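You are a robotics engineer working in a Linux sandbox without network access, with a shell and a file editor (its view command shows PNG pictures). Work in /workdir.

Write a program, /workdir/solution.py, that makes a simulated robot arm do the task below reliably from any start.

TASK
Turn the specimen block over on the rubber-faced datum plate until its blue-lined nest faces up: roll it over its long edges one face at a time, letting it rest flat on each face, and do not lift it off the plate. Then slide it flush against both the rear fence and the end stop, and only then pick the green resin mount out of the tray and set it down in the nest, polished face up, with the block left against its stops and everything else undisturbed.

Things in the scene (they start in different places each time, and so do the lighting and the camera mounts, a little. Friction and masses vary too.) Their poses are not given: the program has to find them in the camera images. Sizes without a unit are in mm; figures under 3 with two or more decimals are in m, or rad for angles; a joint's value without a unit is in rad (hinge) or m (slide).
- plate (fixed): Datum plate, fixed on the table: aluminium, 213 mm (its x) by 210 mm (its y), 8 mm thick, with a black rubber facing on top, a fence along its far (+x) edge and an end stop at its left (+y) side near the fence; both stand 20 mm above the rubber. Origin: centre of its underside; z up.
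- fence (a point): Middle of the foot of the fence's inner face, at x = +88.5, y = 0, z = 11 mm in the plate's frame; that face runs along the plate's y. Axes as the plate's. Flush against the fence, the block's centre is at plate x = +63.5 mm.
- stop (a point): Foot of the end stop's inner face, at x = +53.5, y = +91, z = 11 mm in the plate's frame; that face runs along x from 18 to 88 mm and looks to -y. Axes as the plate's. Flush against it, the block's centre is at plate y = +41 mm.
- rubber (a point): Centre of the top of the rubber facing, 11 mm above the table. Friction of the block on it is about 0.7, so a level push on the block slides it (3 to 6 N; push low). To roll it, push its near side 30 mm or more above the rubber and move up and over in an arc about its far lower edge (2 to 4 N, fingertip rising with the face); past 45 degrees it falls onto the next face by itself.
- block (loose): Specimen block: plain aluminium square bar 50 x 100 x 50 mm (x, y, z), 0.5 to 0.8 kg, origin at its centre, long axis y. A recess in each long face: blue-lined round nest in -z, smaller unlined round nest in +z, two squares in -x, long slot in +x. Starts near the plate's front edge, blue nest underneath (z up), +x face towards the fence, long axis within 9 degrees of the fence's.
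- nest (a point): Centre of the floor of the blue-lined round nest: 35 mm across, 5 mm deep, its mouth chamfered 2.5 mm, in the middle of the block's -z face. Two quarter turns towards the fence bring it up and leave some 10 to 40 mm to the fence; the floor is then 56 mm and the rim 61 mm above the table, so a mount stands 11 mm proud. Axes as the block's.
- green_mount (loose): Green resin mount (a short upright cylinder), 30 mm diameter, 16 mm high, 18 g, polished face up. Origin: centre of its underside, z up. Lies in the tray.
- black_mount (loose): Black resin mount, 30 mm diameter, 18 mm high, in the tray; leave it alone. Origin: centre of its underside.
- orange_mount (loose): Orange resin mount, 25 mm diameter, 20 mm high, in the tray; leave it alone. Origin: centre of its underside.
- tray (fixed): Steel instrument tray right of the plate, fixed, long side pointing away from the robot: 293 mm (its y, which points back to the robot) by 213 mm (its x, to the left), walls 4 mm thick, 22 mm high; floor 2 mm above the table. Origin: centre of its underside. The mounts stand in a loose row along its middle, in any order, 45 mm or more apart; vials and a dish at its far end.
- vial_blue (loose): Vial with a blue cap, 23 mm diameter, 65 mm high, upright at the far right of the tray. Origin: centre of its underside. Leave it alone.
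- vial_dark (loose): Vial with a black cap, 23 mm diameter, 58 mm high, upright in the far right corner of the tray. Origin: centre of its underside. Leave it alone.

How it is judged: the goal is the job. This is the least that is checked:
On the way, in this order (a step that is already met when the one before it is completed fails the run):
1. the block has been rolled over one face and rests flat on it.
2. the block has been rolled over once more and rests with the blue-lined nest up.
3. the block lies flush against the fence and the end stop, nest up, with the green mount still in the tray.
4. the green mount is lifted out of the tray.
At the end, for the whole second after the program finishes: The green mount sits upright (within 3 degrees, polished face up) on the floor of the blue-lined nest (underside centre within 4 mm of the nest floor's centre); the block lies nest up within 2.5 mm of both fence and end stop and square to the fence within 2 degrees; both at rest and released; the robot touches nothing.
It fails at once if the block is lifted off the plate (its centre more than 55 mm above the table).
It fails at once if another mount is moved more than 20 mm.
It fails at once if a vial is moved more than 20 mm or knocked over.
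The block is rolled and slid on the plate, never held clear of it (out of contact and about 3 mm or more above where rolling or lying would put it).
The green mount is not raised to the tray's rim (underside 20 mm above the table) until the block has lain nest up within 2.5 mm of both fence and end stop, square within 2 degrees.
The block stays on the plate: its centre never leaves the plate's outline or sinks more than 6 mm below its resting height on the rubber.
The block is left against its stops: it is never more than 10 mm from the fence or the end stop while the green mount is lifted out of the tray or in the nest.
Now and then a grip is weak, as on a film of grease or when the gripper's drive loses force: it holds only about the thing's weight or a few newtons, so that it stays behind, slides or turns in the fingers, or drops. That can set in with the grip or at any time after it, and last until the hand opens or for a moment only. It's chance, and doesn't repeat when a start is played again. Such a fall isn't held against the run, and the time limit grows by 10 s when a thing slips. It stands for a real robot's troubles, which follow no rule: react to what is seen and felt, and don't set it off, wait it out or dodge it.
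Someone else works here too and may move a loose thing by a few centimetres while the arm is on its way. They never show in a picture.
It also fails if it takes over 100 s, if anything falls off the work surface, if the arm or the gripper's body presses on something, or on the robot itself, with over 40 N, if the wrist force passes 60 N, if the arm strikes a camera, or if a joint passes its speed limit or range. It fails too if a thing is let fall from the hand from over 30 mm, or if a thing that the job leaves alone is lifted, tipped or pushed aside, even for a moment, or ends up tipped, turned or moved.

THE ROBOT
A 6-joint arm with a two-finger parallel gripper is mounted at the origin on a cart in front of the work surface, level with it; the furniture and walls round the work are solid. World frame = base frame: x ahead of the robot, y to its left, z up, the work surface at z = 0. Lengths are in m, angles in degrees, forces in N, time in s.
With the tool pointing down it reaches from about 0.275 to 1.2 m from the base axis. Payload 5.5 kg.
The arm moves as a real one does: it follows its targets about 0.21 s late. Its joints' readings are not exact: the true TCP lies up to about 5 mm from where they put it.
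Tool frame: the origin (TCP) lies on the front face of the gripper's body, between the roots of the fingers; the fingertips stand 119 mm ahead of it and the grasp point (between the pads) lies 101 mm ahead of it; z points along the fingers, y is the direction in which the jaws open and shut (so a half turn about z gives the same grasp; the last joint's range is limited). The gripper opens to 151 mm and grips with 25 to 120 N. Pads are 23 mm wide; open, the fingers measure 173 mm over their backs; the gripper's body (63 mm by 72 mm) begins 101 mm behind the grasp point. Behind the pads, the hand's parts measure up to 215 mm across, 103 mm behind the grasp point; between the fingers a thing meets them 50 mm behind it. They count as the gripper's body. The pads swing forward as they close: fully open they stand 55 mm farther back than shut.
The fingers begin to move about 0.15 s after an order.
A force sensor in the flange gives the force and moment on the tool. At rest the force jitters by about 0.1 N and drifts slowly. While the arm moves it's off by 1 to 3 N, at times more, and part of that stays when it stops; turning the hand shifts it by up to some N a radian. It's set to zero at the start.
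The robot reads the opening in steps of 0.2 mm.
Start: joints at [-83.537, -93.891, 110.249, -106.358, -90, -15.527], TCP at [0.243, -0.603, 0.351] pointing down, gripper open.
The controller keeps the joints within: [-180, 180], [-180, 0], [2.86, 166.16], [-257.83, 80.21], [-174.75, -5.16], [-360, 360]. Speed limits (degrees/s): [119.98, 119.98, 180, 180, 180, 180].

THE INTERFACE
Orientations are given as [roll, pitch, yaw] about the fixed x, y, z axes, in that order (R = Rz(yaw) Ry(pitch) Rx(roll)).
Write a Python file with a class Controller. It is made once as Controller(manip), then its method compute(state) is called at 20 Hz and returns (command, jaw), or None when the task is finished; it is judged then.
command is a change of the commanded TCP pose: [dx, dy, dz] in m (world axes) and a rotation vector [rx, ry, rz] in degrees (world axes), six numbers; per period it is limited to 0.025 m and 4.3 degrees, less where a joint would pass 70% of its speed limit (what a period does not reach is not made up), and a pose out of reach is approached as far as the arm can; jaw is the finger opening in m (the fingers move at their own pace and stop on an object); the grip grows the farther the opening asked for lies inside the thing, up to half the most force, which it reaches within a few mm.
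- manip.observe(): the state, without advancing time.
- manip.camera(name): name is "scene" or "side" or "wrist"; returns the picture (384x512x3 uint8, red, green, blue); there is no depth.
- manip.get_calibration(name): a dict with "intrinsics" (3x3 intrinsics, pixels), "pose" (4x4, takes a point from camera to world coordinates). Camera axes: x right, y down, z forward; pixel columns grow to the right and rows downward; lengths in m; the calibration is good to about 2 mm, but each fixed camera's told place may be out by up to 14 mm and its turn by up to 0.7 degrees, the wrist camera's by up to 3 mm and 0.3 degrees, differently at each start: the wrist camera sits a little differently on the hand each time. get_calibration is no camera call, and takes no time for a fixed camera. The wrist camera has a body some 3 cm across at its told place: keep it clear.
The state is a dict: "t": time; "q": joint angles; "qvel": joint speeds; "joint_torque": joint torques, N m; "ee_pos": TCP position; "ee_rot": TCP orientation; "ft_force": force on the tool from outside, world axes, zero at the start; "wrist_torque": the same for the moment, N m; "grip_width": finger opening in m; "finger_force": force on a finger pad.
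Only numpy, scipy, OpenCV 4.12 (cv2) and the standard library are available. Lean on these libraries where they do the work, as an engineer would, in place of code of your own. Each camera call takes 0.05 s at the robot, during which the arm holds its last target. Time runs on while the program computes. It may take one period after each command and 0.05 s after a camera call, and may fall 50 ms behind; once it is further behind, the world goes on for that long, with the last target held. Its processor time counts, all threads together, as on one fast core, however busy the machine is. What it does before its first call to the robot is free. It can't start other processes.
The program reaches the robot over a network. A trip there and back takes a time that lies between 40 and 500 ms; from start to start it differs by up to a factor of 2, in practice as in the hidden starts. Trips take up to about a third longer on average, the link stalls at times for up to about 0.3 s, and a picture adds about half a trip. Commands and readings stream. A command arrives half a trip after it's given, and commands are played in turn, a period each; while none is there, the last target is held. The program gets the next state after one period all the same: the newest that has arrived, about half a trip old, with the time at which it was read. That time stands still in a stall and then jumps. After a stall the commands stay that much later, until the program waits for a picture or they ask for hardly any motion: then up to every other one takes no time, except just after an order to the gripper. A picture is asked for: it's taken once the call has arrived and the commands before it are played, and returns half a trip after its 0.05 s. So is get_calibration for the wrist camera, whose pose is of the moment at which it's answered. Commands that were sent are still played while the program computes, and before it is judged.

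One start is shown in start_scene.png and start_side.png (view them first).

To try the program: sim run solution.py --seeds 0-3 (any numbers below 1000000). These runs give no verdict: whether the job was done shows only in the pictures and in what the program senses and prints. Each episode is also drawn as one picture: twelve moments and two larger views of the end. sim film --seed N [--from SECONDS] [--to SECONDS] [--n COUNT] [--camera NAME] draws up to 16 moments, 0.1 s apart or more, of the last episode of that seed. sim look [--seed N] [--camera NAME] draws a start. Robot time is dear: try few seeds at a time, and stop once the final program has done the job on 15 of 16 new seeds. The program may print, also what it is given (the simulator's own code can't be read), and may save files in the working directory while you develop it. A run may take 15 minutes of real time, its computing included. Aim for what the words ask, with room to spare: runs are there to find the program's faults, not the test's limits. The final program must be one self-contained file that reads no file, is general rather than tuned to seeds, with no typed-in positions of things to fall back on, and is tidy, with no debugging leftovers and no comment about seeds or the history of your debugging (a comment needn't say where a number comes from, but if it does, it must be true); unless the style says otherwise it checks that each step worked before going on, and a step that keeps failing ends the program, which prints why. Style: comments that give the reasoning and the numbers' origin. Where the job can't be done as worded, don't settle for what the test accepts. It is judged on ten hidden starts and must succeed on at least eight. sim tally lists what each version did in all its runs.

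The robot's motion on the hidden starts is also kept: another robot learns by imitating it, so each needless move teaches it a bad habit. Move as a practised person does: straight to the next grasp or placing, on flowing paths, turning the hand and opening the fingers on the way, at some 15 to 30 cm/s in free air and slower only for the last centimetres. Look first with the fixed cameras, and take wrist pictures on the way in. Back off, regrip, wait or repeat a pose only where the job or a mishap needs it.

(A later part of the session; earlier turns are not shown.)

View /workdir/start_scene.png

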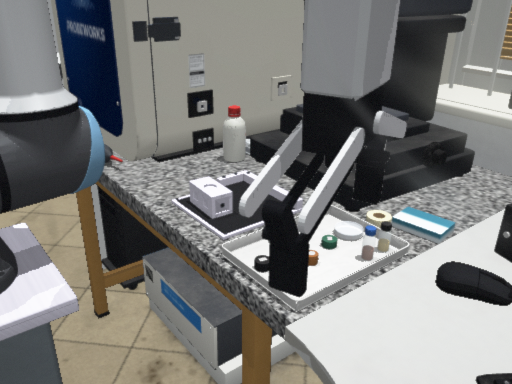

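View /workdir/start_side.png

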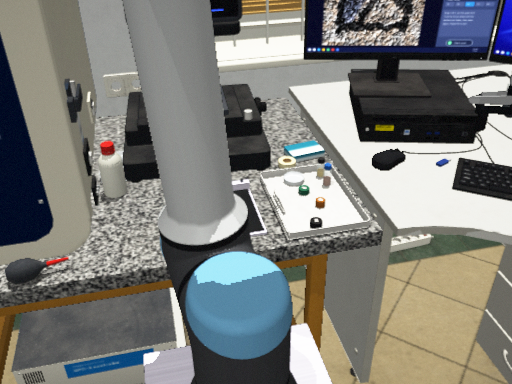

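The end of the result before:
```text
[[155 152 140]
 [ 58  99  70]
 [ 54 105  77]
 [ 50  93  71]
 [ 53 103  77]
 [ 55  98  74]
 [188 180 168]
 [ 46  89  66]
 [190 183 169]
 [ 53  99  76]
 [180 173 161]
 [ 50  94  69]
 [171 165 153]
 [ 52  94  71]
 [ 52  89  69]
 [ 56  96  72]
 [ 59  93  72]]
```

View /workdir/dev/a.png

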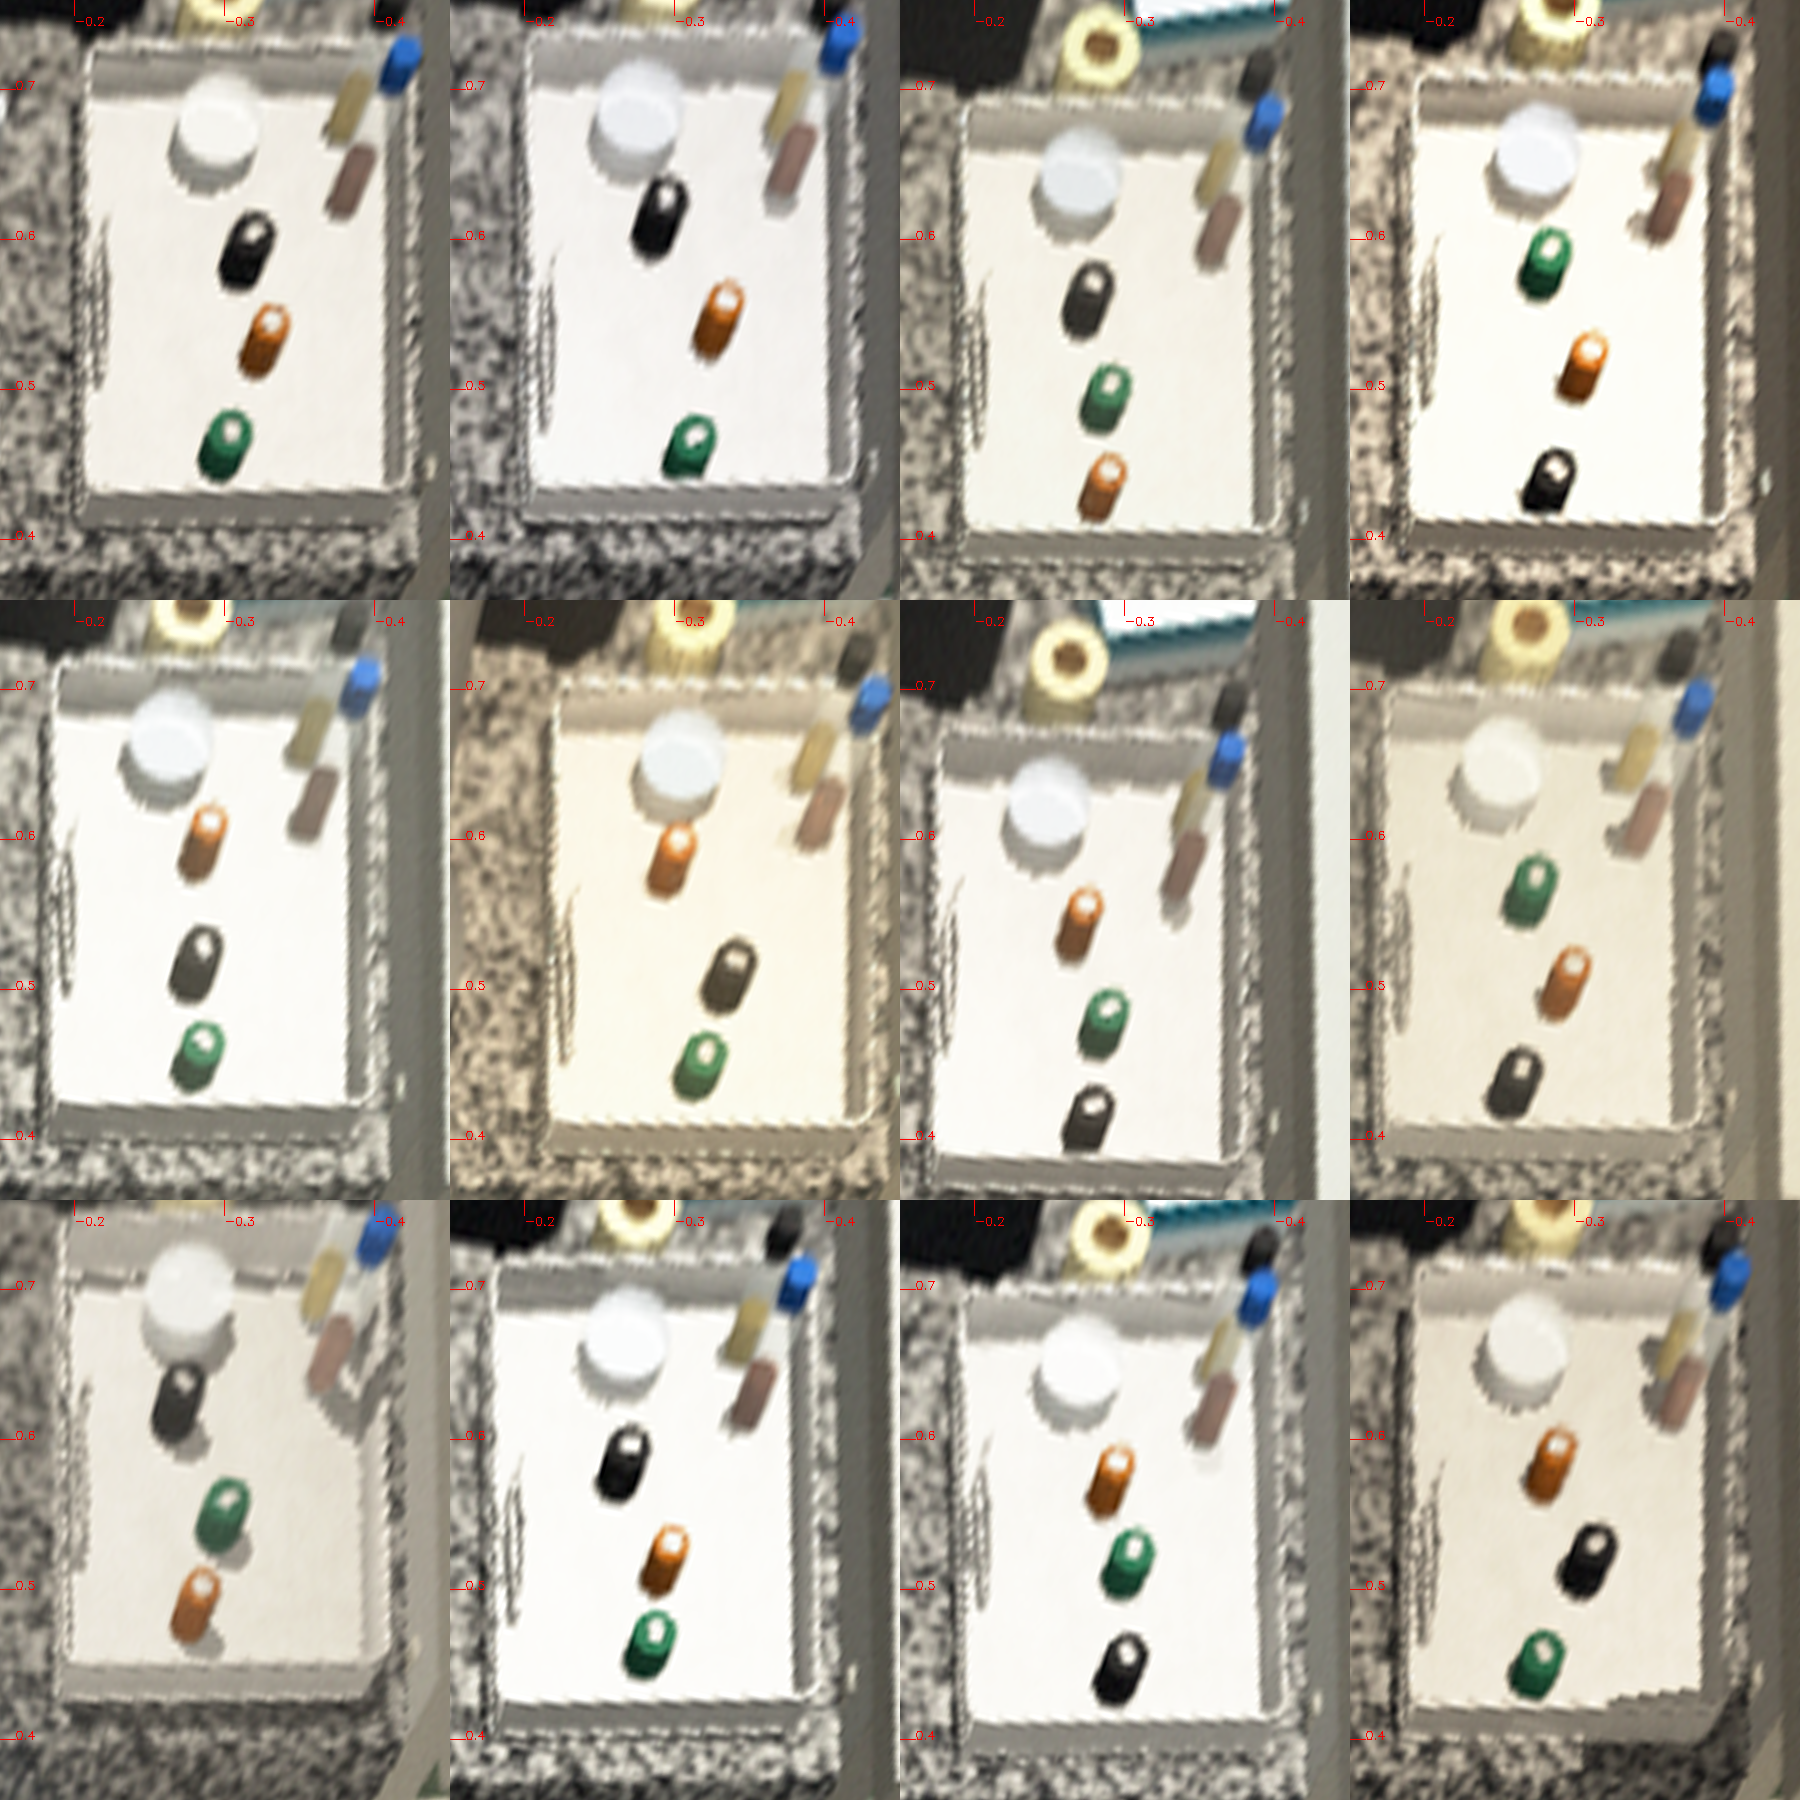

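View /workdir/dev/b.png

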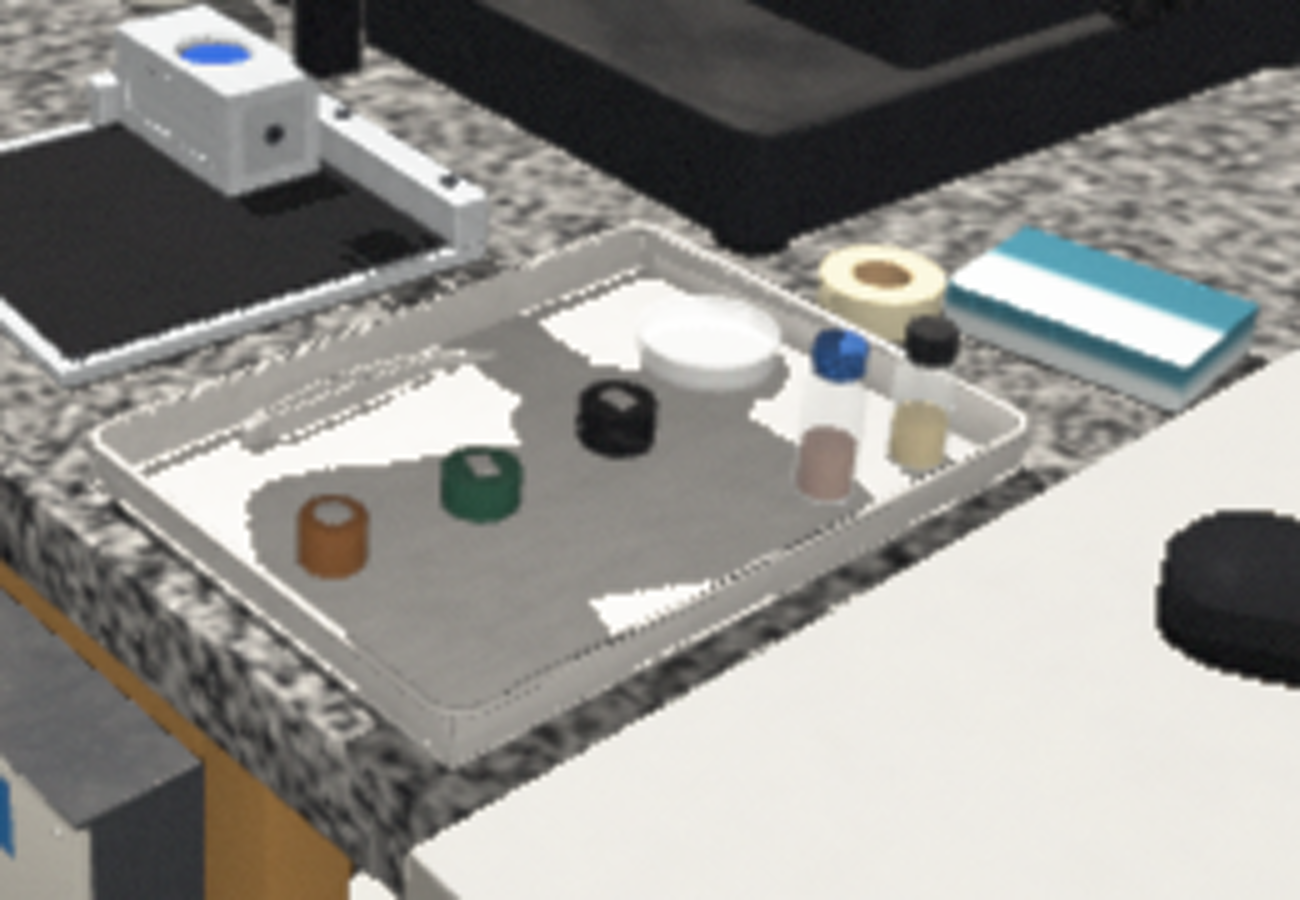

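```bash
cd /workdir; cat > solution.py <<'E'
"""Roll the specimen block nest up, slide it against its stops and seat the green mount in it.

The hand points down throughout. The scene camera gives rough places; each is corrected with a
wrist picture just before the fingers go in, by fitting the edges of the thing's known shape.
The block is only pushed, never gripped, and every move that ends on something hard ends on force.

Units are metres, radians and newtons. A thing's pose is (x, y, yaw), the hand's (x, y, z, yaw).
"""
from functools import partial

import cv2
import numpy as np
from scipy import ndimage, optimize
from scipy.spatial.transform import Rotation

cv2.setNumThreads(1)
MM = 1e-3

# Sizes from the task description; heights are above the table.
RUBBER_Z, FENCE_Z, BLOCK_Z, NEST_Z = 11 * MM, 31 * MM, 61 * MM, 56 * MM
TRAY_Z, TRAY_RIM_Z, VIAL_Z = 2 * MM, 22 * MM, 67 * MM
FENCE_X, STOP_Y, STOP_X = 88.5 * MM, 91 * MM, 18 * MM
PLATE_X, PLATE_Y = 106.5 * MM, 105 * MM         # half sizes
TRAY_X, TRAY_Y = 146.5 * MM, 106.5 * MM         # half sizes, x taken along the long side
HALF_W, HALF_L = 25 * MM, 50 * MM               # half sizes of the block
NEST_R, MOUNT_R, MOUNT_H, VIAL_R = 17.5 * MM, 15 * MM, 16 * MM, 11.5 * MM
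PAD_HALF, FINGER_THICK = 11.5 * MM, 11 * MM
HOME_X, HOME_Y = FENCE_X - HALF_W, STOP_Y - HALF_L  # the block's centre against both stops

# Measured in pictures: the rubber's free edges, and the finger links, which begin LINK_RISE above
# the tips, LINK_HALF to either side of the jaws' plane and up to LINK_OUT outside the pads.
RUBBER_FRONT, RUBBER_RIGHT = -100 * MM, -100 * MM
LINK_RISE, LINK_HALF, LINK_OUT = 45 * MM, 20 * MM, 36 * MM

PERIOD = 0.05
FAST, NEAR, PUSH = 0.28, 0.11, 0.06     # m/s: in free air, close to things, moving the block
TURN_RATE = np.radians(70)
PUSH_JAW = 64 * MM      # two fingers far apart keep the block from slewing and straddle the nest
OPEN_JAW = 46 * MM      # 8 mm to either side of the mount
GRIP_JAW = 20 * MM      # well inside the mount: a firm grip, and the fingers shut on if it is lost
GRIP_RISE = 7.5 * MM    # fingertips above the mount's underside, so 2.5 mm above the nest's rim
LOW_PUSH_Z = RUBBER_Z + 17 * MM     # slides the block, with the knuckles still above its top
STANDOFF = 9 * MM       # gap at which the fingers pass the block: camera error plus cut corners
BEHIND = -HALF_W - PAD_HALF         # the hand's x, from the block's centre, on touching its side
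BESIDE = -HALF_L - FINGER_THICK     # the shut hand's y on touching its right end
TRIES = 4
RED, GREEN, BLUE = range(3)


class Failure(Exception):
    """A step that cannot be made to work; the message says why."""


# ---------------------------------------------------------------- geometry

def finger_length(jaw):
    """TCP to fingertips. Links of 80 mm give the stated 55 mm retreat at full opening."""
    link = 80 * MM
    return 119 * MM - link + np.sqrt(link ** 2 - (jaw / 2) ** 2)


def turn(yaw):
    c, s = np.cos(yaw), np.sin(yaw)
    return np.array([[c, -s, 0], [s, c, 0], [0, 0, 1]])


def to_world(pose, points):
    return np.asarray(points) @ turn(pose[2]).T + [pose[0], pose[1], 0]


def to_local(pose, points):
    return (np.asarray(points) - [pose[0], pose[1], 0]) @ turn(pose[2])


def shifted(pose, x, y):
    """The pose moved along its own axes."""
    return np.array([*to_world(pose, (x, y, 0))[:2], pose[2]])


def relative(frame, pose):
    return np.array([*to_local(frame, (pose[0], pose[1], 0))[:2], pose[2] - frame[2]])


def covers(pose, half_x, half_y, xy):
    return bool(np.all(np.abs(to_local(pose, (xy[0], xy[1], 0))[:2]) < (half_x, half_y)))


def box(xs, ys, zs):
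    return np.array([(x, y, z) for x in xs for y in ys for z in zs])


def block_corners(pose):
    return to_world(pose, box((-HALF_W, HALF_W), (-HALF_L, HALF_L), (RUBBER_Z, BLOCK_Z)))


def ring(radius, z, count=48):
    """Samples (x, y, z, nx, ny, 0) of a level circle, with inward normals."""
    angles = np.linspace(0, 2 * np.pi, count, endpoint=False)
    out = np.c_[np.cos(angles), np.sin(angles), np.zeros(count)]
    return np.c_[out * radius + (0, 0, z), -out]


def edge(a, b, z, bright):
    """Samples (x, y, z, nx, ny, 0) of a level edge; the normal points to its brighter side."""
    count = int(np.hypot(*np.subtract(b, a)) / (3 * MM))
    return np.c_[np.linspace(a, b, count + 2)[1:-1], np.tile([z, *bright, 0], (count, 1))]


def rectangle(half_x, half_y, z):
    """Samples of a level rectangle, with inward normals."""
    return np.vstack([edge((s * half_x, -half_y), (s * half_x, half_y), z, (-s, 0)) for s in (-1, 1)]
                     + [edge((-half_x, s * half_y), (half_x, s * half_y), z, (0, -s)) for s in (-1, 1)])


# Edge models: the edges that show from `eye`, which is given in the thing's own frame.

def plate_edges(eye):
    """The outline of the black rubber, and the outer edges of the fence and the stop."""
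    fence_z = RUBBER_Z if eye[0] < FENCE_X else FENCE_Z
    stop_z = RUBBER_Z if eye[1] < STOP_Y else FENCE_Z
    return np.vstack([
        edge((RUBBER_FRONT, RUBBER_RIGHT), (RUBBER_FRONT, STOP_Y), RUBBER_Z, (-1, 0)),
        edge((RUBBER_FRONT, RUBBER_RIGHT), (FENCE_X, RUBBER_RIGHT), RUBBER_Z, (0, -1)),
        edge((RUBBER_FRONT, STOP_Y), (STOP_X, STOP_Y), RUBBER_Z, (0, 1)),
        edge((STOP_X, STOP_Y), (FENCE_X, STOP_Y), stop_z, (0, 1)),
        edge((FENCE_X, RUBBER_RIGHT), (FENCE_X, STOP_Y), fence_z, (1, 0)),
        edge((PLATE_X, -PLATE_Y), (PLATE_X, PLATE_Y), FENCE_Z, (-1, 0)),
        edge((STOP_X, PLATE_Y), (PLATE_X, PLATE_Y), FENCE_Z, (0, -1))])


def plate_front_edges(eye):
    """The half of the plate that the wrist camera sees from in front of the unrolled block."""
    edges = plate_edges(eye)
    return edges[edges[:, 0] < 0]


def prism_edges(top, height, eye):
    """A top outline, and the foot of the sides that face the eye."""
    foot = top[np.sum((eye - top[:, :3]) * top[:, 3:], axis=1) < 0]
    return np.vstack([top, foot - (0, 0, height, 0, 0, 0)])


def block_edges(eye):
    return prism_edges(rectangle(HALF_W, HALF_L, BLOCK_Z), 2 * HALF_W, eye)


def mount_edges(base_z, eye):
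    return prism_edges(ring(MOUNT_R, base_z + MOUNT_H), MOUNT_H, eye)


def tray_edges(_eye):
    return rectangle(TRAY_X, TRAY_Y, TRAY_RIM_Z)


def clearance(grasp, tip_z, obstacles):
    """Least level distance from the open fingers and their links to the tops of obstacles."""
    x, y, z = np.abs(to_local(grasp, obstacles)).T
    gaps = [np.inf]
    for half_x, out, rise in ((PAD_HALF, FINGER_THICK, 0), (LINK_HALF, LINK_OUT, LINK_RISE)):
        in_the_way = z > tip_z + rise - 3 * MM
        gaps.extend(np.maximum(x - half_x, y - OPEN_JAW / 2 - out)[in_the_way])
    return min(gaps)


# ---------------------------------------------------------------- vision

def sample(channel, pixels):
    pixels = pixels.astype(np.float32)
    return cv2.remap(channel, pixels[..., 0], pixels[..., 1], cv2.INTER_LINEAR)


class View:
    """A picture with its camera's intrinsics and pose, and a mask of what nothing is known to hide."""

    def __init__(self, image, intrinsics, pose):
        self.rgb = image.astype(np.float32)
        self.gray = self.rgb.mean(axis=2)
        # Blur mixes light linearly; in the gamma-coded picture bright things look too large.
        linear = 255 * (self.rgb / 255) ** 2.2
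        self.light = linear.mean(axis=2)
        self.green = 1.5 * (linear[..., GREEN] - self.light)
        self.intrinsics, self.axes, self.eye = intrinsics, pose[:3, :3], pose[:3, 3].copy()
        self.clear = np.ones(self.gray.shape, np.uint8)

    def project(self, points):
        rays = (points - self.eye) @ self.axes @ self.intrinsics.T
        return rays[..., :2] / rays[..., 2:]

    def on_level(self, pixel, z):
        ray = self.axes @ np.linalg.solve(self.intrinsics, [*pixel, 1])
        return self.eye + ray * (z - self.eye[2]) / ray[2]

    def outline(self, points):
        """Mask of the convex body with these corners."""
        mask = np.zeros_like(self.clear)
        cv2.fillConvexPoly(mask, cv2.convexHull(self.project(points).round().astype(np.int32)), 1)
        return mask

    def without(self, points, margin=4):
        """The clear mask less a convex body and a margin (pixels) round it."""
        return self.clear & (1 - cv2.dilate(self.outline(points), np.ones((2 * margin + 1,) * 2)))

    def tinted(self, colour):
        """Mask of where one colour stands well above the other two, in light or in shade."""
        rgb = cv2.blur(self.rgb, (3, 3))
        own = rgb[..., colour]
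        lead = (own - np.delete(rgb, colour, axis=2).max(axis=2)) / (own + 25)
        return lead > (0.1 if colour == GREEN else 0.25)    # the green resin is the dullest

    def share(self, mask, points):
        """The share of a convex body's unhidden outline that the mask fills."""
        inside = (self.outline(points) & self.clear) > 0
        return mask[inside].sum() / max(inside.sum(), 1)

    def spots(self, mask, size):
        """Centre pixels of the patches of a mask that could be things `size` across, largest first."""
        found = []
        for contour in cv2.findContours(mask.astype(np.uint8), cv2.RETR_EXTERNAL, cv2.CHAIN_APPROX_NONE)[0]:
            moments = cv2.moments(cv2.convexHull(contour))
            if moments["m00"] > 20:
                centre = np.array([moments["m10"], moments["m01"]]) / moments["m00"]
                depth = (self.on_level(centre, TRAY_RIM_Z) - self.eye) @ self.axes[:, 2]
                across = np.sqrt(moments["m00"]) * depth / self.intrinsics[0, 0]
                if 0.4 * size < across < 1.6 * size:
                    found.append((across, centre))
        return [centre for _, centre in sorted(found, key=lambda spot: -spot[0])]


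def search(view, edges_of, centre, span, yaws, step, clear=None):
    """Best pose of an edge model within `span` of `centre`, and its score (0 to 1).

    The picture is rectified onto each level of the model and the direction of its gradient is
    correlated with the model's. The gradient saturates, so that shade counts as much as light and
    the granite's speckle averages out.
    """
    clear = view.clear if clear is None else clear
    edges = edges_of(to_local((*centre, np.mean(yaws)), view.eye))
    half = int(np.hypot(edges[:, 0], edges[:, 1]).max() / step) + 2
    reach = int(span / step) + half
    ticks = np.arange(-reach, reach + 1) * step
    x, y = np.meshgrid(centre[0] + ticks, centre[1] + ticks, indexing="ij")
    fields = {}
    for z in np.unique(edges[:, 2]):
        pixels = view.project(np.dstack([x, y, np.full_like(x, z)]))
        slope = np.dstack(np.gradient(cv2.GaussianBlur(np.log(sample(view.gray, pixels) + 20), (0, 0), 1.0)))
        usable = cv2.erode(sample(clear, pixels), np.ones((5, 5)))
        fields[z] = slope * usable[..., None] / (np.linalg.norm(slope, axis=2, keepdims=True) + 0.05)
    best_score, best_pose = -1, None
    for yaw in yaws:
        cells = np.round(edges[:, :3] @ turn(yaw).T / step).astype(int)[:, :2] + half
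        normals = (edges[:, 3:] @ turn(yaw).T)[:, :2]
        score = 0
        for z, field in fields.items():
            kernel = np.zeros((2 * half + 1, 2 * half + 1, 2), np.float32)
            here = edges[:, 2] == z
            np.add.at(kernel, tuple(cells[here].T), normals[here] / len(edges))
            score = score + cv2.matchTemplate(field, kernel, cv2.TM_CCORR)
        i, j = np.unravel_index(score.argmax(), score.shape)
        if score[i, j] > best_score:
            best_score, best_pose = score[i, j], np.array([x[i + half, 0], y[0, j + half], yaw])
    return best_pose, best_score


def nearest_steps(profiles, offsets, radius, contrast):
    """Per profile, the offset of the nearest strong rise in brightness, and whether there is one."""
    slope = 2 * ndimage.gaussian_filter1d(profiles, 1.4, axis=1, order=1)   # per pixel
    inner = slope[:, 1:-1]
    peaks = (inner >= slope[:, :-2]) & (inner > slope[:, 2:]) & (inner > contrast)
    merit = np.sqrt(inner * peaks) * np.exp(-(offsets[1:-1] / radius) ** 2)
    index = merit.argmax(axis=1) + 1
    before, top, after = (slope[np.arange(len(slope)), index + k] for k in (-1, 0, 1))
    vertex = 0.25 * (after - before) / np.maximum(2 * top - before - after, 1e-6)
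    return offsets[index] + vertex, peaks.any(axis=1)


def refine(view, edges_of, pose, clear, channel, contrast=2.5, free_height=False):
    """Fit an edge model to a fraction of a pixel.

    Returns the pose, how much higher than its model the thing appears, and the share of the
    unhidden edge samples that were found within a pixel of the fit.
    """
    def pixels_at(p, points):
        return view.project(to_world(p, points) + [0, 0, p[3]])

    def residuals(p, points, seen, normals):
        # A weak pull to the start holds whatever the visible edges leave open.
        slack = (5 * MM, 5 * MM, 0.05, 3 * MM if free_height else 1e-3 * MM)
        return np.r_[np.sum((pixels_at(p, points) - seen) * normals, axis=1), (p - start) / slack]

    start = fit = np.array([*pose, 0.0])
    for radius in (6, 4, 2):
        points, inward = np.hsplit(edges_of(to_local(fit, view.eye)), 2)
        pixels = pixels_at(fit, points)
        along = pixels_at(fit, points + MM * np.cross(inward, (0, 0, 1))) - pixels
        normals = along[:, ::-1] * (1, -1) / np.linalg.norm(along, axis=1, keepdims=True)
        offsets = np.arange(-radius - 1, radius + 1.1, 0.5)
        probes = pixels[:, None] + offsets[:, None] * normals[:, None]
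        unhidden = sample(clear, probes).all(axis=1)
        shift, found = nearest_steps(sample(channel, probes), offsets, radius, contrast)
        found &= unhidden
        if found.sum() < 10:
            return start[:3], 0.0, 0.0
        seen = pixels + shift[:, None] * normals
        result = optimize.least_squares(residuals, fit, args=(points[found], seen[found], normals[found]),
                                        loss="cauchy", f_scale=radius / 4, x_scale=[MM, MM, 0.01, MM],
                                        xtol=1e-5, ftol=1e-4)
        fit = result.x
    return fit[:3], fit[3], np.sum(np.abs(result.fun[:-4]) < 1) / unhidden.sum()


def fit_mount(view, xy, base_z):
    """Where an upright green mount at this height stands, and how well its outline fits."""
    pose, _, quality = refine(view, partial(mount_edges, base_z), (*xy, 0), view.clear, view.green, contrast=0.8)
    return pose[:2], quality


def degrees_about(yaw, span, step):
    return yaw + np.radians(np.arange(-span, span + 1, step))


# ---------------------------------------------------------------- the robot

class Arm:
    """Motions and pictures. Motions are generators that yield one command per period."""

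    def __init__(self, manip):
        self.manip = manip
        self.state = manip.observe()
        self.target = self.tcp()
        self.jaw = self.state["grip_width"]
        self.z_bias = 0.0   # how far above z = 0 the wrist camera finds the table
        calibration = manip.get_calibration("wrist")
        self.wrist_intrinsics = calibration["intrinsics"]
        self.wrist_mount = np.linalg.inv(self.tool_pose()) @ calibration["pose"]

    def tcp(self):
        return np.array([*self.state["ee_pos"], np.radians(self.state["ee_rot"][2])])

    def tool_pose(self):
        pose = np.eye(4)
        pose[:3, :3] = Rotation.from_euler("xyz", self.state["ee_rot"], degrees=True).as_matrix()
        pose[:3, 3] = self.state["ee_pos"] - (0, 0, self.z_bias)
        return pose

    def tips(self):
        """The point between the fingertips."""
        return self.tool_pose()[:3, 3] - (0, 0, finger_length(self.state["grip_width"]))

    def tips_at(self, frame, x, y, z, jaw=None):
        """The hand's pose that puts that point at (x, y, z) of `frame`, square to the frame."""
        length = finger_length(self.jaw if jaw is None else jaw)
        return np.array([*to_world(frame, (x, y, z + length + self.z_bias)), frame[2]])

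    def order(self, pose):
        change, self.target = pose - self.target, pose
        return np.array([*change[:3], 0, 0, np.degrees(change[3])]), self.jaw

    def glide(self, *legs, blend=0.3, unless=lambda: False):
        """Flow through (pose, speed) legs, rounding starts, stops and corners over `blend` seconds."""
        poses, times = [self.target], [0.0]
        for pose, speed in legs:
            change = pose - poses[-1]
            times.append(times[-1] + max(np.linalg.norm(change[:3]) / speed, abs(change[3]) / TURN_RATE, 1e-3))
            poses.append(pose)
        window = np.hanning(round(blend / PERIOD) + 2)[1:-1]
        clock = np.arange(2 - len(window), times[-1] / PERIOD + len(window)) * PERIOD
        path = [np.convolve(np.interp(clock, times, axis), window / window.sum(), "valid")
                for axis in np.transpose(poses)]
        for pose in np.transpose(path):
            if unless():
                return
            yield self.order(pose)

    def wait(self, done, limit):
        """Hold the target until `done`, for at most `limit` seconds; returns whether it came true."""
        deadline = self.state["t"] + limit
        while not done() and self.state["t"] < deadline:
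            yield self.order(self.target)
        return done()

    def arrived(self, within=1.5 * MM):
        return np.linalg.norm((self.target - self.tcp())[:3]) < within

    def press(self, direction, reach, rest, force, lead):
        """Creep on until the force against `direction` is `force` above `rest`; returns whether it was.

        The arm yields like a spring, so keeping the target within `lead` of the hand caps the force
        however late the readings come. The hand lags by about 0.35 s, which sets the speed.
        """
        step, start = np.array([*direction, 0.0]), self.target
        for _ in range(round(5 / PERIOD)):
            if (rest - self.state["ft_force"]) @ direction > force:
                return True
            if (self.tcp() - start) @ step > reach:
                break
            room = lead - (self.target - self.tcp()) @ step
            yield self.order(self.target + step * np.clip(room, 0, lead * PERIOD / 0.35))
        return False

    def fixed_view(self, name):
        calibration = self.manip.get_calibration(name)
        return View(self.manip.camera(name), calibration["intrinsics"], calibration["pose"])

    def wrist_view(self):
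        """A wrist picture, taken once the hand is slow enough for its pose to be known."""
        if not (yield from self.wait(self.arrived, 2.5)):
            raise Failure("the arm does not reach its target")
        image = self.manip.camera("wrist")
        self.state = self.manip.observe()
        tool = self.tool_pose()
        view = View(image, self.wrist_intrinsics, tool @ self.wrist_mount)
        gap, tip = self.state["grip_width"] / 2, finger_length(self.state["grip_width"])
        knuckle = tip - LINK_RISE
        pad = box((-PAD_HALF, PAD_HALF), (gap, gap + FINGER_THICK), (tip, knuckle))
        inner = box((-PAD_HALF, PAD_HALF), (0, FINGER_THICK), [0])
        outer = box((-LINK_HALF, LINK_HALF), (FINGER_THICK, LINK_OUT), [0])
        links = [np.vstack([root, root + (0, gap, knuckle)]) for root in (inner, outer)]
        for part in (pad, *links):
            for side in (-1, 1):
                view.clear = view.without((part * (1, side, 1)) @ tool[:3, :3].T + tool[:3, 3], margin=3)
        return view


class Controller(Arm):
    def __init__(self, manip):
        super().__init__(manip)
        self.plate = self.block = self.tray = None
        self.plate_in_scene = None  # where the scene camera puts the plate, which reveals its error
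        self.clutter = []           # points on the tops of the things in the tray to keep clear of
        self.steps = self.job()

    def compute(self, state):
        self.state = state
        try:
            return next(self.steps, None)
        except Failure as failure:
            print(f"Stopped: {failure}.")
            return None

    def job(self):
        self.survey_plate()
        yield from self.roll_nest_up()
        yield from self.slide_home()
        yield from self.load_mount()
        print("Done: the green mount sits in the nest and the block lies against its stops.")

    # ------------------------------------------------------------ finding the block

    def survey_plate(self):
        """Find the plate anywhere on the bench ahead of the robot, then the block on it."""
        view = self.fixed_view("scene")
        self.plate, plate_score = search(view, plate_edges, (0.6, 0.0), 0.3, degrees_about(0, 15, 3), 4 * MM)
        self.block, block_score = search(view, block_edges, self.plate[:2], 90 * MM,
                                         degrees_about(self.plate[2], 15, 3), 3 * MM)
        self.plate_in_scene = self.plate
        print('survey', self.plate, self.block, plate_score, block_score)  # DEV
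        if plate_score < 0.25 or block_score < 0.35:
            raise Failure("the scene camera does not show the plate and the block")

    def locate_block(self, view, find_plate=False):
        """Update the plate, the table's height and the block from a wrist picture."""
        block, score = search(view, block_edges, self.block[:2], 70 * MM, degrees_about(self.block[2], 24, 3), 2 * MM)
        round_block = view.without(block_corners(block))
        if find_plate:
            self.plate, _ = search(view, plate_front_edges, self.plate[:2], 45 * MM,
                                   degrees_about(self.plate[2], 6, 2), 2 * MM, round_block)
        self.plate, rise, plate_fit = refine(view, plate_edges, self.plate, round_block, view.light, free_height=True)
        self.z_bias += rise
        view.eye[2] -= rise
        self.block, _, block_fit = refine(view, block_edges, block, view.clear, view.light)
        print('look %.1f' % self.state['t'], self.plate, 'zb %.1f' % (self.z_bias * 1e3), 'blk', (relative(self.plate, self.block) * (1e3, 1e3, 57.3)).round(1), 'q %.2f %.2f %.2f' % (plate_fit, score, block_fit))  # DEV
        if min(plate_fit, block_fit) < 0.35:
            raise Failure("the wrist camera does not show the block lying flat on the plate")

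    def nest_shows(self, view):
        return view.share(view.tinted(BLUE), to_world(self.block, ring(NEST_R, NEST_Z)[:, :3])) > 0.4

    def block_is_home(self, within):
        x, y, yaw = relative(self.plate, self.block)
        return max(abs(x - HOME_X), abs(y - HOME_Y)) < within and abs(yaw) < np.radians(1.2)

    # ------------------------------------------------------------ rolling

    def roll_nest_up(self):
        self.jaw = PUSH_JAW
        # The scene camera may be 25 mm out, so the fingers stay above the block for the first look.
        yield from self.glide((self.tips_at(self.block, BEHIND - STANDOFF, 0, BLOCK_Z + 25 * MM), FAST), blend=0.8)
        view = yield from self.wrist_view()
        self.locate_block(view, find_plate=True)
        rolls = 0
        for _ in range(2 + TRIES):
            before = self.block
            if not (yield from self.make_room(max(2 - rolls, 1))):
                yield from self.roll()
            view = yield from self.wrist_view()
            self.locate_block(view)
            if self.nest_shows(view):
                return
            # A roll carries the block on by its width; a push that only slides it, by under half that.
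            rolls += relative(before, self.block)[0] > 1.5 * HALF_W
        raise Failure("the block will not roll nest up")

    def down_behind_block(self, z):
        """Legs that bring the fingertips down to `z` by the block's near side, passing above its top."""
        over = self.tips_at(self.block, BEHIND - STANDOFF, 0, BLOCK_Z + 12 * MM)
        return [(over, NEAR), (self.tips_at(self.block, BEHIND - STANDOFF, 0, z), NEAR)]

    def roll(self):
        """Tip the block over its far lower edge and end behind it, ready for the next push.

        The fingertips follow a point of the near face round that edge, 10 degrees past the balance.
        The point creeps up the face, so that friction helps to tip the block and does not wedge it.
        """
        start, end = 31 * MM, 41 * MM
        legs = self.down_behind_block(RUBBER_Z + start)
        for tilt, height in zip(np.radians(np.linspace(0, 55, 12)), np.linspace(start, end, 12)):
            x = HALF_W - 2 * HALF_W * np.cos(tilt) + height * np.sin(tilt)
            z = 2 * HALF_W * np.sin(tilt) + height * np.cos(tilt)
            legs.append((self.tips_at(self.block, x - PAD_HALF, 0, RUBBER_Z + z), PUSH))
        yield from self.glide(*legs)
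        self.block = shifted(self.block, 2 * HALF_W, 0)
        yield from self.glide((self.tips_at(self.block, BEHIND - STANDOFF, 0, BLOCK_Z + 12 * MM), NEAR))

    def make_room(self, rolls):
        """If the rolls to come would land the block on the fence or the stop, slide it away from there.

        Returns whether it had to.
        """
        landing = to_local(self.plate, block_corners(shifted(self.block, rolls * 2 * HALF_W, 0)))
        over_x, over_y = landing[:, :2].max(axis=0) - (FENCE_X, STOP_Y)
        if over_y > -2 * MM:
            self.jaw, side, contact, distance = 0.0, np.array([0, 1]), -BESIDE, over_y + 10 * MM
        elif over_x > -2 * MM:
            side, contact, distance = np.array([1, 0]), -BEHIND, over_x + 10 * MM
        else:
            return False

        def at(gap, z):
            return self.tips_at(self.block, *side * (contact + gap), z)

        high = BLOCK_Z + 18 * MM
        lift = self.target.copy()
        lift[2] = at(0, high)[2]
        yield from self.glide((lift, NEAR), (at(STANDOFF, high), NEAR), (at(STANDOFF, LOW_PUSH_Z), NEAR),
                              (at(-distance, LOW_PUSH_Z + MM), PUSH / 2))
        yield from self.glide((at(STANDOFF - distance, LOW_PUSH_Z), PUSH), (at(STANDOFF - distance, high), NEAR))
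        self.block, self.jaw = shifted(self.block, *-distance * side), PUSH_JAW
        yield from self.glide((self.tips_at(self.block, BEHIND - STANDOFF, 0, high), NEAR))
        return True

    # ------------------------------------------------------------ sliding

    def slide_home(self):
        for _ in range(TRIES):
            rest = self.state["ft_force"]
            yield from self.push_to_fence(rest)
            yield from self.push_to_stop(rest)
            view = yield from self.wrist_view()
            self.locate_block(view)
            if not self.nest_shows(view):
                raise Failure("the nest no longer faces up")
            if self.block_is_home(1.5 * MM):
                return
        raise Failure("the block will not lie flush against the fence and the stop")

    def push_home(self, axis, rest):
        """Creep over the last millimetres until a stop adds to the 3 to 6 N of sliding friction."""
        ok = yield from self.press(turn(self.plate[2])[:, axis], 11 * MM, rest, force=11, lead=3.2 * MM)
        print('  pushed', axis, ok, '%.1f' % self.state['t'], ((to_local(self.plate, self.tips())[axis] - (HOME_X + BEHIND, HOME_Y + BESIDE)[axis]) * 1e3).round(1))  # DEV

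    def push_to_fence(self, rest):
        """Push with two fingers held parallel to the fence, which squares the block on the way."""
        self.jaw = PUSH_JAW
        y = relative(self.plate, self.block)[1]
        # Rising a little keeps the fingers' friction from pressing the block onto the rubber.
        end = self.tips_at(self.plate, HOME_X + BEHIND - 3 * MM, y, LOW_PUSH_Z + MM)
        yield from self.glide(*self.down_behind_block(LOW_PUSH_Z - MM), (end, 0.7 * PUSH))
        yield from self.push_home(0, rest)
        self.block = shifted(self.plate, HOME_X, y)

    def push_to_stop(self, rest):
        """Go round the corner, push the right end along the fence and leave towards the tray."""
        self.jaw = 0.0
        home = shifted(self.plate, HOME_X, HOME_Y)
        x = -4 * MM     # pushing on the robot's side of the centre steers the far end onto the fence
        wide = BESIDE - STANDOFF - 3 * MM
        yield from self.glide((self.tips_at(self.block, BEHIND - STANDOFF, -2 * MM, LOW_PUSH_Z, PUSH_JAW), NEAR),
                              (self.tips_at(self.block, BEHIND - STANDOFF, wide, LOW_PUSH_Z), NEAR),
                              (self.tips_at(self.block, x, wide, LOW_PUSH_Z), NEAR),
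                              (self.tips_at(home, x, BESIDE - 3 * MM, LOW_PUSH_Z), PUSH))
        yield from self.push_home(1, rest)
        self.block = home
        yield from self.glide((self.tips_at(home, x, BESIDE - STANDOFF, LOW_PUSH_Z), PUSH),
                              (self.tips_at(home, x, BESIDE - 25 * MM, BLOCK_Z + 15 * MM), 1.5 * NEAR))

    # ------------------------------------------------------------ finding the mount

    def scene_view(self):
        """A scene picture, with the camera shifted so that it agrees with the wrist camera on the plate."""
        view = self.fixed_view("scene")
        view.eye[:2] += self.plate[:2] - self.plate_in_scene[:2]
        return view

    def survey_tray(self, view):
        """Find the tray right of the plate, and in it the other mounts and the nearer vial."""
        beside_plate = shifted(self.plate, 0, -PLATE_Y - 1.5 * TRAY_Y)[:2]
        self.tray, score = search(view, tray_edges, beside_plate, 0.1, degrees_about(0, 10, 2), 3 * MM)
        if score < 0.15:
            raise Failure("the scene camera does not show the tray")
        floor = view.outline(to_world(self.tray, rectangle(TRAY_X - 10 * MM, TRAY_Y - 10 * MM, TRAY_RIM_Z)[:, :3])) > 0
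        black = floor & (view.gray < 0.35 * np.percentile(view.gray[floor], 90)) & ~view.tinted(GREEN)
        self.clutter = [to_world(self.tray, tray_edges(None)[:, :3])]
        # Mask, radius, height of the coloured part's middle and height of the top.
        for mask, radius, middle, top in ((black, MOUNT_R, 11 * MM, TRAY_RIM_Z),
                                          (view.tinted(RED), MOUNT_R, 11 * MM, TRAY_RIM_Z),
                                          (view.tinted(BLUE), VIAL_R, VIAL_Z - 6 * MM, VIAL_Z)):
            for pixel in view.spots(mask, 2 * radius):
                xy = view.on_level(pixel, middle)[:2]
                if covers(self.tray, TRAY_X, TRAY_Y, xy):
                    self.clutter.append(to_world((*xy, 0), ring(radius, top)[:, :3]))
        print('tray', self.tray, '%.2f' % score, [(relative(self.tray, (*c.mean(0)[:2], 0))[:2] * 1e3).round().tolist() for c in self.clutter[1:]])  # DEV

    def spot_mount(self, view):
        """Where the green mount lies and the height of what it lies on, or None if it does not show."""
        supports = ((NEST_Z, self.block, NEST_R / 2, NEST_R / 2), (BLOCK_Z, self.block, HALF_W, HALF_L),
                    (RUBBER_Z, self.plate, PLATE_X, PLATE_Y), (TRAY_Z, self.tray, TRAY_X, TRAY_Y),
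                    (0.0, self.plate, 1.6 * PLATE_X, 3 * PLATE_Y))
        for pixel in view.spots(view.tinted(GREEN), 2 * MOUNT_R):
            for z, *extent in supports:
                xy = view.on_level(pixel, z + MOUNT_H / 2)[:2]
                if covers(*extent, xy):
                    return xy, z
        return None

    def find_lost_mount(self):
        """Look under the hand first, then with the fixed cameras."""
        self.jaw = OPEN_JAW
        view = yield from self.wrist_view()
        place = (self.spot_mount(view) or self.spot_mount(self.scene_view())
                 or self.spot_mount(self.fixed_view("side")))
        if place is None:
            raise Failure("no camera shows the green mount")
        return place

    def grasp_yaw(self, xy, base_z):
        """Jaws across the tray's row, turned only as far as it takes to clear what stands near."""
        walls = np.vstack([edge((FENCE_X, -PLATE_Y), (FENCE_X, PLATE_Y), FENCE_Z, (1, 0)),
                           edge((PLATE_X, -PLATE_Y), (PLATE_X, PLATE_Y), FENCE_Z, (-1, 0)),
                           rectangle(PLATE_X, PLATE_Y, RUBBER_Z)])
        obstacles = np.vstack([*self.clutter, to_world(self.plate, walls[:, :3]),
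                               to_world(self.block, rectangle(HALF_W, HALF_L, BLOCK_Z)[:, :3])])
        obstacles = obstacles[obstacles[:, 2] > base_z + GRIP_RISE - 2 * MM]
        yaws = sorted(degrees_about(self.tray[2], 90, 10), key=lambda yaw: abs(yaw - self.tray[2]))
        return max(yaws, key=lambda yaw: min(clearance((*xy, yaw), base_z + GRIP_RISE, obstacles), 10 * MM))

    # ------------------------------------------------------------ moving the mount

    def load_mount(self):
        view = self.scene_view()
        self.survey_tray(view)
        place = self.spot_mount(view)
        for _ in range(TRIES):
            place = place or (yield from self.find_lost_mount())
            print('mount at', place)  # DEV
            base_z = yield from self.pick(*place)
            place = None
            if base_z is not None and (yield from self.carry(base_z)) and (yield from self.set_down()):
                place = yield from self.inspect()
                if place is None:
                    return
        raise Failure("the green mount could not be seated in the nest")

    def holding(self):
        return abs(self.state["grip_width"] - 2 * MOUNT_R) < 3 * MM

    def pick(self, xy, base_z):
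        """Grip the mount; returns the height it stands at, or None if it is not in the fingers."""
        self.jaw = OPEN_JAW
        for _ in range(TRIES):
            # From a little short of the mount the fingers do not hide it, even if it has been moved.
            yaw = self.grasp_yaw(xy, base_z)
            hover = self.tips_at((*xy, yaw), -8 * MM, 0, max(VIAL_Z + 5 * MM, base_z + 30 * MM))
            legs = [(hover, FAST)]
            if self.target[2] < hover[2] - 5 * MM:
                legs.insert(0, (np.array([*self.target[:2], hover[2], self.target[3]]), NEAR))
            yield from self.glide(*legs, blend=0.6)
            view = yield from self.wrist_view()
            place = self.spot_mount(view)
            if place is None:
                return None
            base_z = place[1]
            xy, quality = fit_mount(view, *place)
            print('mount fit %.1f' % self.state['t'], xy, base_z, 'off', ((xy - hover[:2]) * 1e3).round(1), 'q %.2f' % quality, 'face', self.polished_face_shows(view, xy, base_z), 'yaw', np.degrees(yaw - self.tray[2]).round())  # DEV
            if quality > 0.5 and self.polished_face_shows(view, xy, base_z):
                break
        else:
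            raise Failure("the green mount does not stand upright, polished face up")
        grasp = (*xy, self.grasp_yaw(xy, base_z))
        # The pads swing forward as they close, so the height is that of the closed grip.
        tips_at = partial(self.tips_at, grasp, 0, 0, jaw=2 * MOUNT_R)
        yield from self.glide((tips_at(max(base_z + MOUNT_H + 25 * MM, self.tips()[2] - 25 * MM)), 1.5 * NEAR),
                              (tips_at(base_z + MOUNT_H + 5 * MM), NEAR), (tips_at(base_z + GRIP_RISE), PUSH))
        yield from self.wait(partial(self.arrived, 4 * MM), 1)
        self.jaw = GRIP_JAW
        yield from self.wait(lambda: self.state["finger_force"] > 15 or self.state["grip_width"] < GRIP_JAW + 2 * MM, 1)
        print('grip %.1f' % self.state['t'], self.state['grip_width'], self.state['finger_force'], self.state['ft_force'])  # DEV
        return base_z if self.holding() else None

    @staticmethod
    def polished_face_shows(view, xy, base_z):
        """The polished face shows the metal specimen in the middle of the green resin."""
        middle = to_world((*xy, 0), ring(3 * MM, base_z + MOUNT_H)[:, :3])
        return view.share(view.tinted(GREEN), middle) < 0.5

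    def mount_at(self, x, y, z):
        """The hand's pose for the held mount's underside at (x, y, z) of the block."""
        return self.tips_at(self.block, x, y, z + GRIP_RISE, jaw=2 * MOUNT_R)

    def carry(self, base_z):
        """Lift the mount clear of its neighbours and take it over the nest; returns whether it is still held."""
        x, y, _ = to_local(self.block, self.target[:3])
        distance = np.hypot(x, y)
        # Reach full height before the block's end, or at once when starting closer than that.
        nearing = min(1, (HALF_L + 40 * MM) / distance)
        high = BLOCK_Z + 16 * MM
        lift = self.target + (0, 0, (high if distance < 0.15 else TRAY_RIM_Z + 22 * MM) - base_z, 0)
        yield from self.glide((lift, 1.3 * NEAR), (self.mount_at(x * nearing, y * nearing, high), FAST),
                              (self.mount_at(0, 0, high), 0.7 * FAST), blend=0.5, unless=lambda: not self.holding())
        print('carried %.1f' % self.state['t'], self.state['grip_width'], self.state['finger_force'], self.tips())  # DEV
        return self.holding()

    def set_down(self):
        """Centre the mount on the nest, lower it until it touches and let go; returns whether it was held so far.

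        Mount and nest are measured in one picture, so the camera's mounting error cancels. The pads
        centre the mount sideways but leave it where it was fore and aft, so if it appears further
        forward it has slid down.
        """
        view = yield from self.wrist_view()
        if not self.holding():
            return False
        hand, tips = self.tcp()[[0, 1, 3]], self.tips()
        base_z = tips[2] - GRIP_RISE
        xy, quality = fit_mount(view, tips[:2], base_z)
        ahead, aside, _ = relative(hand, (*xy, 0))
        slope = (view.eye[2] - base_z - MOUNT_H) / to_local(hand, view.eye)[0]
        slid = np.clip(ahead * slope, 0, MOUNT_H - GRIP_RISE)
        view.clear = view.without(to_world((*xy, 0), mount_edges(base_z, to_local((*xy, 0), view.eye))[:, :3]))
        self.locate_block(view)
        print('in hand ahead %.1f aside %.1f slid %.1f q %.2f' % (ahead * 1e3, aside * 1e3, slid * 1e3, quality))  # DEV
        rest = self.state["ft_force"]
        yield from self.glide((self.mount_at(0, -aside, BLOCK_Z + 8 * MM + slid), PUSH),
                              (self.mount_at(0, -aside, NEST_Z + 4 * MM + slid), PUSH / 2), blend=0.2)
        touched = yield from self.press(np.array([0, 0, -1]), 9 * MM + slid, rest, force=3, lead=1.6 * MM)
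        print('touch', touched, '%.1f' % self.state['t'], 'z %.1f' % ((self.tips()[2] - GRIP_RISE - NEST_Z) * 1e3), self.state['ft_force'] - rest)  # DEV
        if not touched:
            raise Failure("the mount finds no floor in the nest")
        self.jaw = OPEN_JAW
        yield self.order(np.array([*self.target[:2], self.tcp()[2], self.target[3]]))
        if not (yield from self.wait(lambda: self.state["grip_width"] > 2 * MOUNT_R + 4 * MM, 1.5)):
            raise Failure("the fingers do not open")
        return True

    def inspect(self):
        """Withdraw and check the result; returns where the mount is if it has to be picked again."""
        yield from self.glide((self.tips_at(self.block, 0, 0, BLOCK_Z + 30 * MM), NEAR),
                              (self.tips_at(self.block, -15 * MM, 0, BLOCK_Z + 55 * MM), 1.5 * NEAR))
        view = yield from self.wrist_view()
        self.locate_block(view)
        if not self.block_is_home(2.5 * MM):
            raise Failure("the block has left its stops")
        xy, base_z = self.spot_mount(view) or (yield from self.find_lost_mount())
        xy, quality = fit_mount(view, xy, base_z)
        # The nest leaves 2.5 mm of play; a mount that appears further out is riding on the chamfer.
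        print('final', (relative(self.block, (*xy, 0))[:2] * 1e3).round(1), base_z, 'q %.2f' % quality)  # DEV
        centred = np.linalg.norm(xy - self.block[:2]) < NEST_R - MOUNT_R + 0.5 * MM
        if centred and quality > 0.5 and self.polished_face_shows(view, xy, base_z):
            return None
        return xy, base_z
E
mv solution.py dev/main.py; cd dev; cat > build.sh <<'E'
cd /workdir/dev
cat main.py hook.py > try.py
grep -v '# DEV$' main.py > ../solution.py
E
sed -i "s#^src=.*#src=open('main.py').read(); exec(src)#" show.py
sh build.sh; cd ..; sim run dev/try.py --seeds 2-3
```

```text
seed 2: ran (40.04 s, 0.6 s of it while the program computed)
  peaks (forces smoothed over 0.04 s; joint_speed as a share of its limit): {'wrist_N': 41.12, 'joint_speed': 0.43}
  printed:
    survey [ 0.548  -0.024  -0.1047] [ 0.488  -0.012  -0.2094] 0.46188584 0.7547009
    look 3.8 [ 0.5478 -0.0323 -0.0922] zb -1.4 blk [-60.6   5.4  -7.2] q 0.99 0.76 0.77
    look 6.7 [ 0.5476 -0.0324 -0.0932] zb -1.0 blk [-11.5  -0.9  -7.1] q 1.00 0.85 0.91
    look 9.4 [ 0.5477 -0.0324 -0.0921] zb -1.0 blk [37.  -7.2 -7.2] q 0.97 0.85 0.89
      pushed 0 True 12.2 2.4
      pushed 1 True 14.6 -11.4
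    look 15.8 [ 0.5479 -0.0328 -0.0917] zb 0.2 blk [63.7 36.5 -0.2] q 0.98 0.46 0.66
      pushed 0 True 18.5 2.0
      pushed 1 True 21.1 0.8
    look 22.4 [ 0.548  -0.0329 -0.092 ] zb 0.3 blk [63.7 41.5 -0.2] q 0.98 0.52 0.70
    tray [ 0.5056 -0.3145 -0.0349] 0.40 [[69.0, 21.0], [-67.0, 23.0], [-3.0, 22.0], [-70.0, 19.0], [105.0, -53.0]]
    mount at (array([ 0.5037, -0.2969]), 0.002)
    mount fit 24.6 [ 0.5107 -0.2918] 0.002 off [13.2 10.1] q 0.77 face True yaw 40.0
    grip 26.3 0.028006000000000003 21.50672568997834 [-7.7909  6.4672 21.4949]
    carried 26.4 0.02508 58.78074288368225 [ 0.5108 -0.2919  0.0097]
    mount at (array([ 0.5129, -0.2927]), 0.002)
    mount fit 28.0 [ 0.5119 -0.292 ] 0.002 off [0.6 8.6] q 0.71 face True yaw 80.0
    grip 31.1 0.028006000000000003 21.45113702164963 [-5.547   3.8225 20.8308]
    carried 31.1 0.02508 58.63974407315254 [ 0.512  -0.2921  0.0097]
    mount at (array([ 0.5071, -0.2896]), 0.002)
    mount fit 33.9 [ 0.5093 -0.2924] 0.002 off [8.5 2.1] q 0.71 face True yaw 40.0
    grip 35.4 0.02508 58.78604471683502 [-12.9197  12.8894  29.6874]
    mount at (array([ 0.5109, -0.2942]), 0.002)
    mount fit 37.1 [ 0.5096 -0.2932] 0.002 off [4.9 5.9] q 0.71 face True yaw 40.0
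    grip 38.6 0.028006000000000003 21.37487364700064 [-4.6759  5.2723 19.5538]
    carried 38.7 0.02508 58.93004089593887 [ 0.5097 -0.2934  0.0097]
    Stopped: the green mount could not be seated in the nest.
    rec 04641
seed 3: ran (35.92 s, 0.5 s of it while the program computed)
  peaks (forces smoothed over 0.04 s; joint_speed as a share of its limit): {'wrist_N': 37.89, 'joint_speed': 0.29}
  printed:
    survey [ 0.536  -0.044   0.0524] [ 0.47  -0.053  0.   ] 0.47748673 0.70061445
    look 3.6 [ 0.545  -0.0358  0.0284] zb -1.0 blk [-69.7  -6.6  -5.4] q 0.97 0.78 0.75
    look 6.5 [ 0.5439 -0.0366  0.0279] zb -0.7 blk [-18.9 -12.6  -5.4] q 0.98 0.82 0.88
    look 9.2 [ 0.5448 -0.0367  0.027 ] zb -0.3 blk [ 30.1 -17.1  -5.3] q 0.69 0.83 0.86
      pushed 0 True 11.9 0.2
      pushed 1 True 14.4 -11.1
    look 15.6 [ 0.5451 -0.0369  0.0337] zb 2.3 blk [63.9 36.5 -0.3] q 0.79 0.42 0.65
      pushed 0 True 18.0 -0.3
      pushed 1 True 20.5 -0.1
    look 21.7 [ 0.5452 -0.0368  0.0332] zb 2.4 blk [63.9 40.3 -0.3] q 0.80 0.49 0.68
    tray [ 0.5599 -0.2954  0.    ] 0.62 [[22.0, -6.0], [-42.0, -22.0], [129.0, -26.0], [-37.0, -19.0], [65.0, -72.0]]
    mount at (array([ 0.4568, -0.2895]), 0.002)
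    mount fit 23.9 [ 0.4537 -0.2926] 0.002 off [ 4.9 -3.1] q 0.71 face True yaw 0.0
    grip 25.3 0.028006000000000003 19.442374748177826 [-4.8483  4.1408 17.3515]
    carried 25.3 0.024662 58.59266817569733 [ 0.4538 -0.2928  0.0096]
    mount at (array([ 0.4542, -0.294 ]), 0.002)
    mount fit 27.0 [ 0.454  -0.2932] 0.002 off [7.8 0.8] q 0.59 face True yaw 0.0
    grip 28.3 0.028006000000000003 19.429029570892453 [-5.5471  3.8373 17.5998]
    carried 28.4 0.024662 58.590242117643356 [ 0.4541 -0.2934  0.0097]
    mount at (array([ 0.4543, -0.2945]), 0.002)
    mount fit 30.1 [ 0.4542 -0.2931] 0.002 off [7.9 1.4] q 0.55 face True yaw 0.0
    grip 31.4 0.028006000000000003 19.422783642075956 [-5.2432  3.2378 17.4046]
    carried 31.5 0.024662 58.5964572429657 [ 0.4543 -0.2933  0.0097]
    mount at (array([ 0.4545, -0.2944]), 0.002)
    mount fit 33.1 [ 0.4542 -0.2932] 0.002 off [7.8 1.3] q 0.67 face True yaw 0.0
    grip 34.5 0.028006000000000003 19.408754515461624 [-5.2737  3.218  16.9993]
    carried 34.5 0.024662 58.60708639025688 [ 0.4543 -0.2934  0.0097]
    Stopped: the green mount could not be seated in the nest.
    rec 07514
seed 2 drawn, picture: /workdir/pics/film_18_2.png
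seed 3 drawn, picture: /workdir/pics/film_18_3.png
2 run
```

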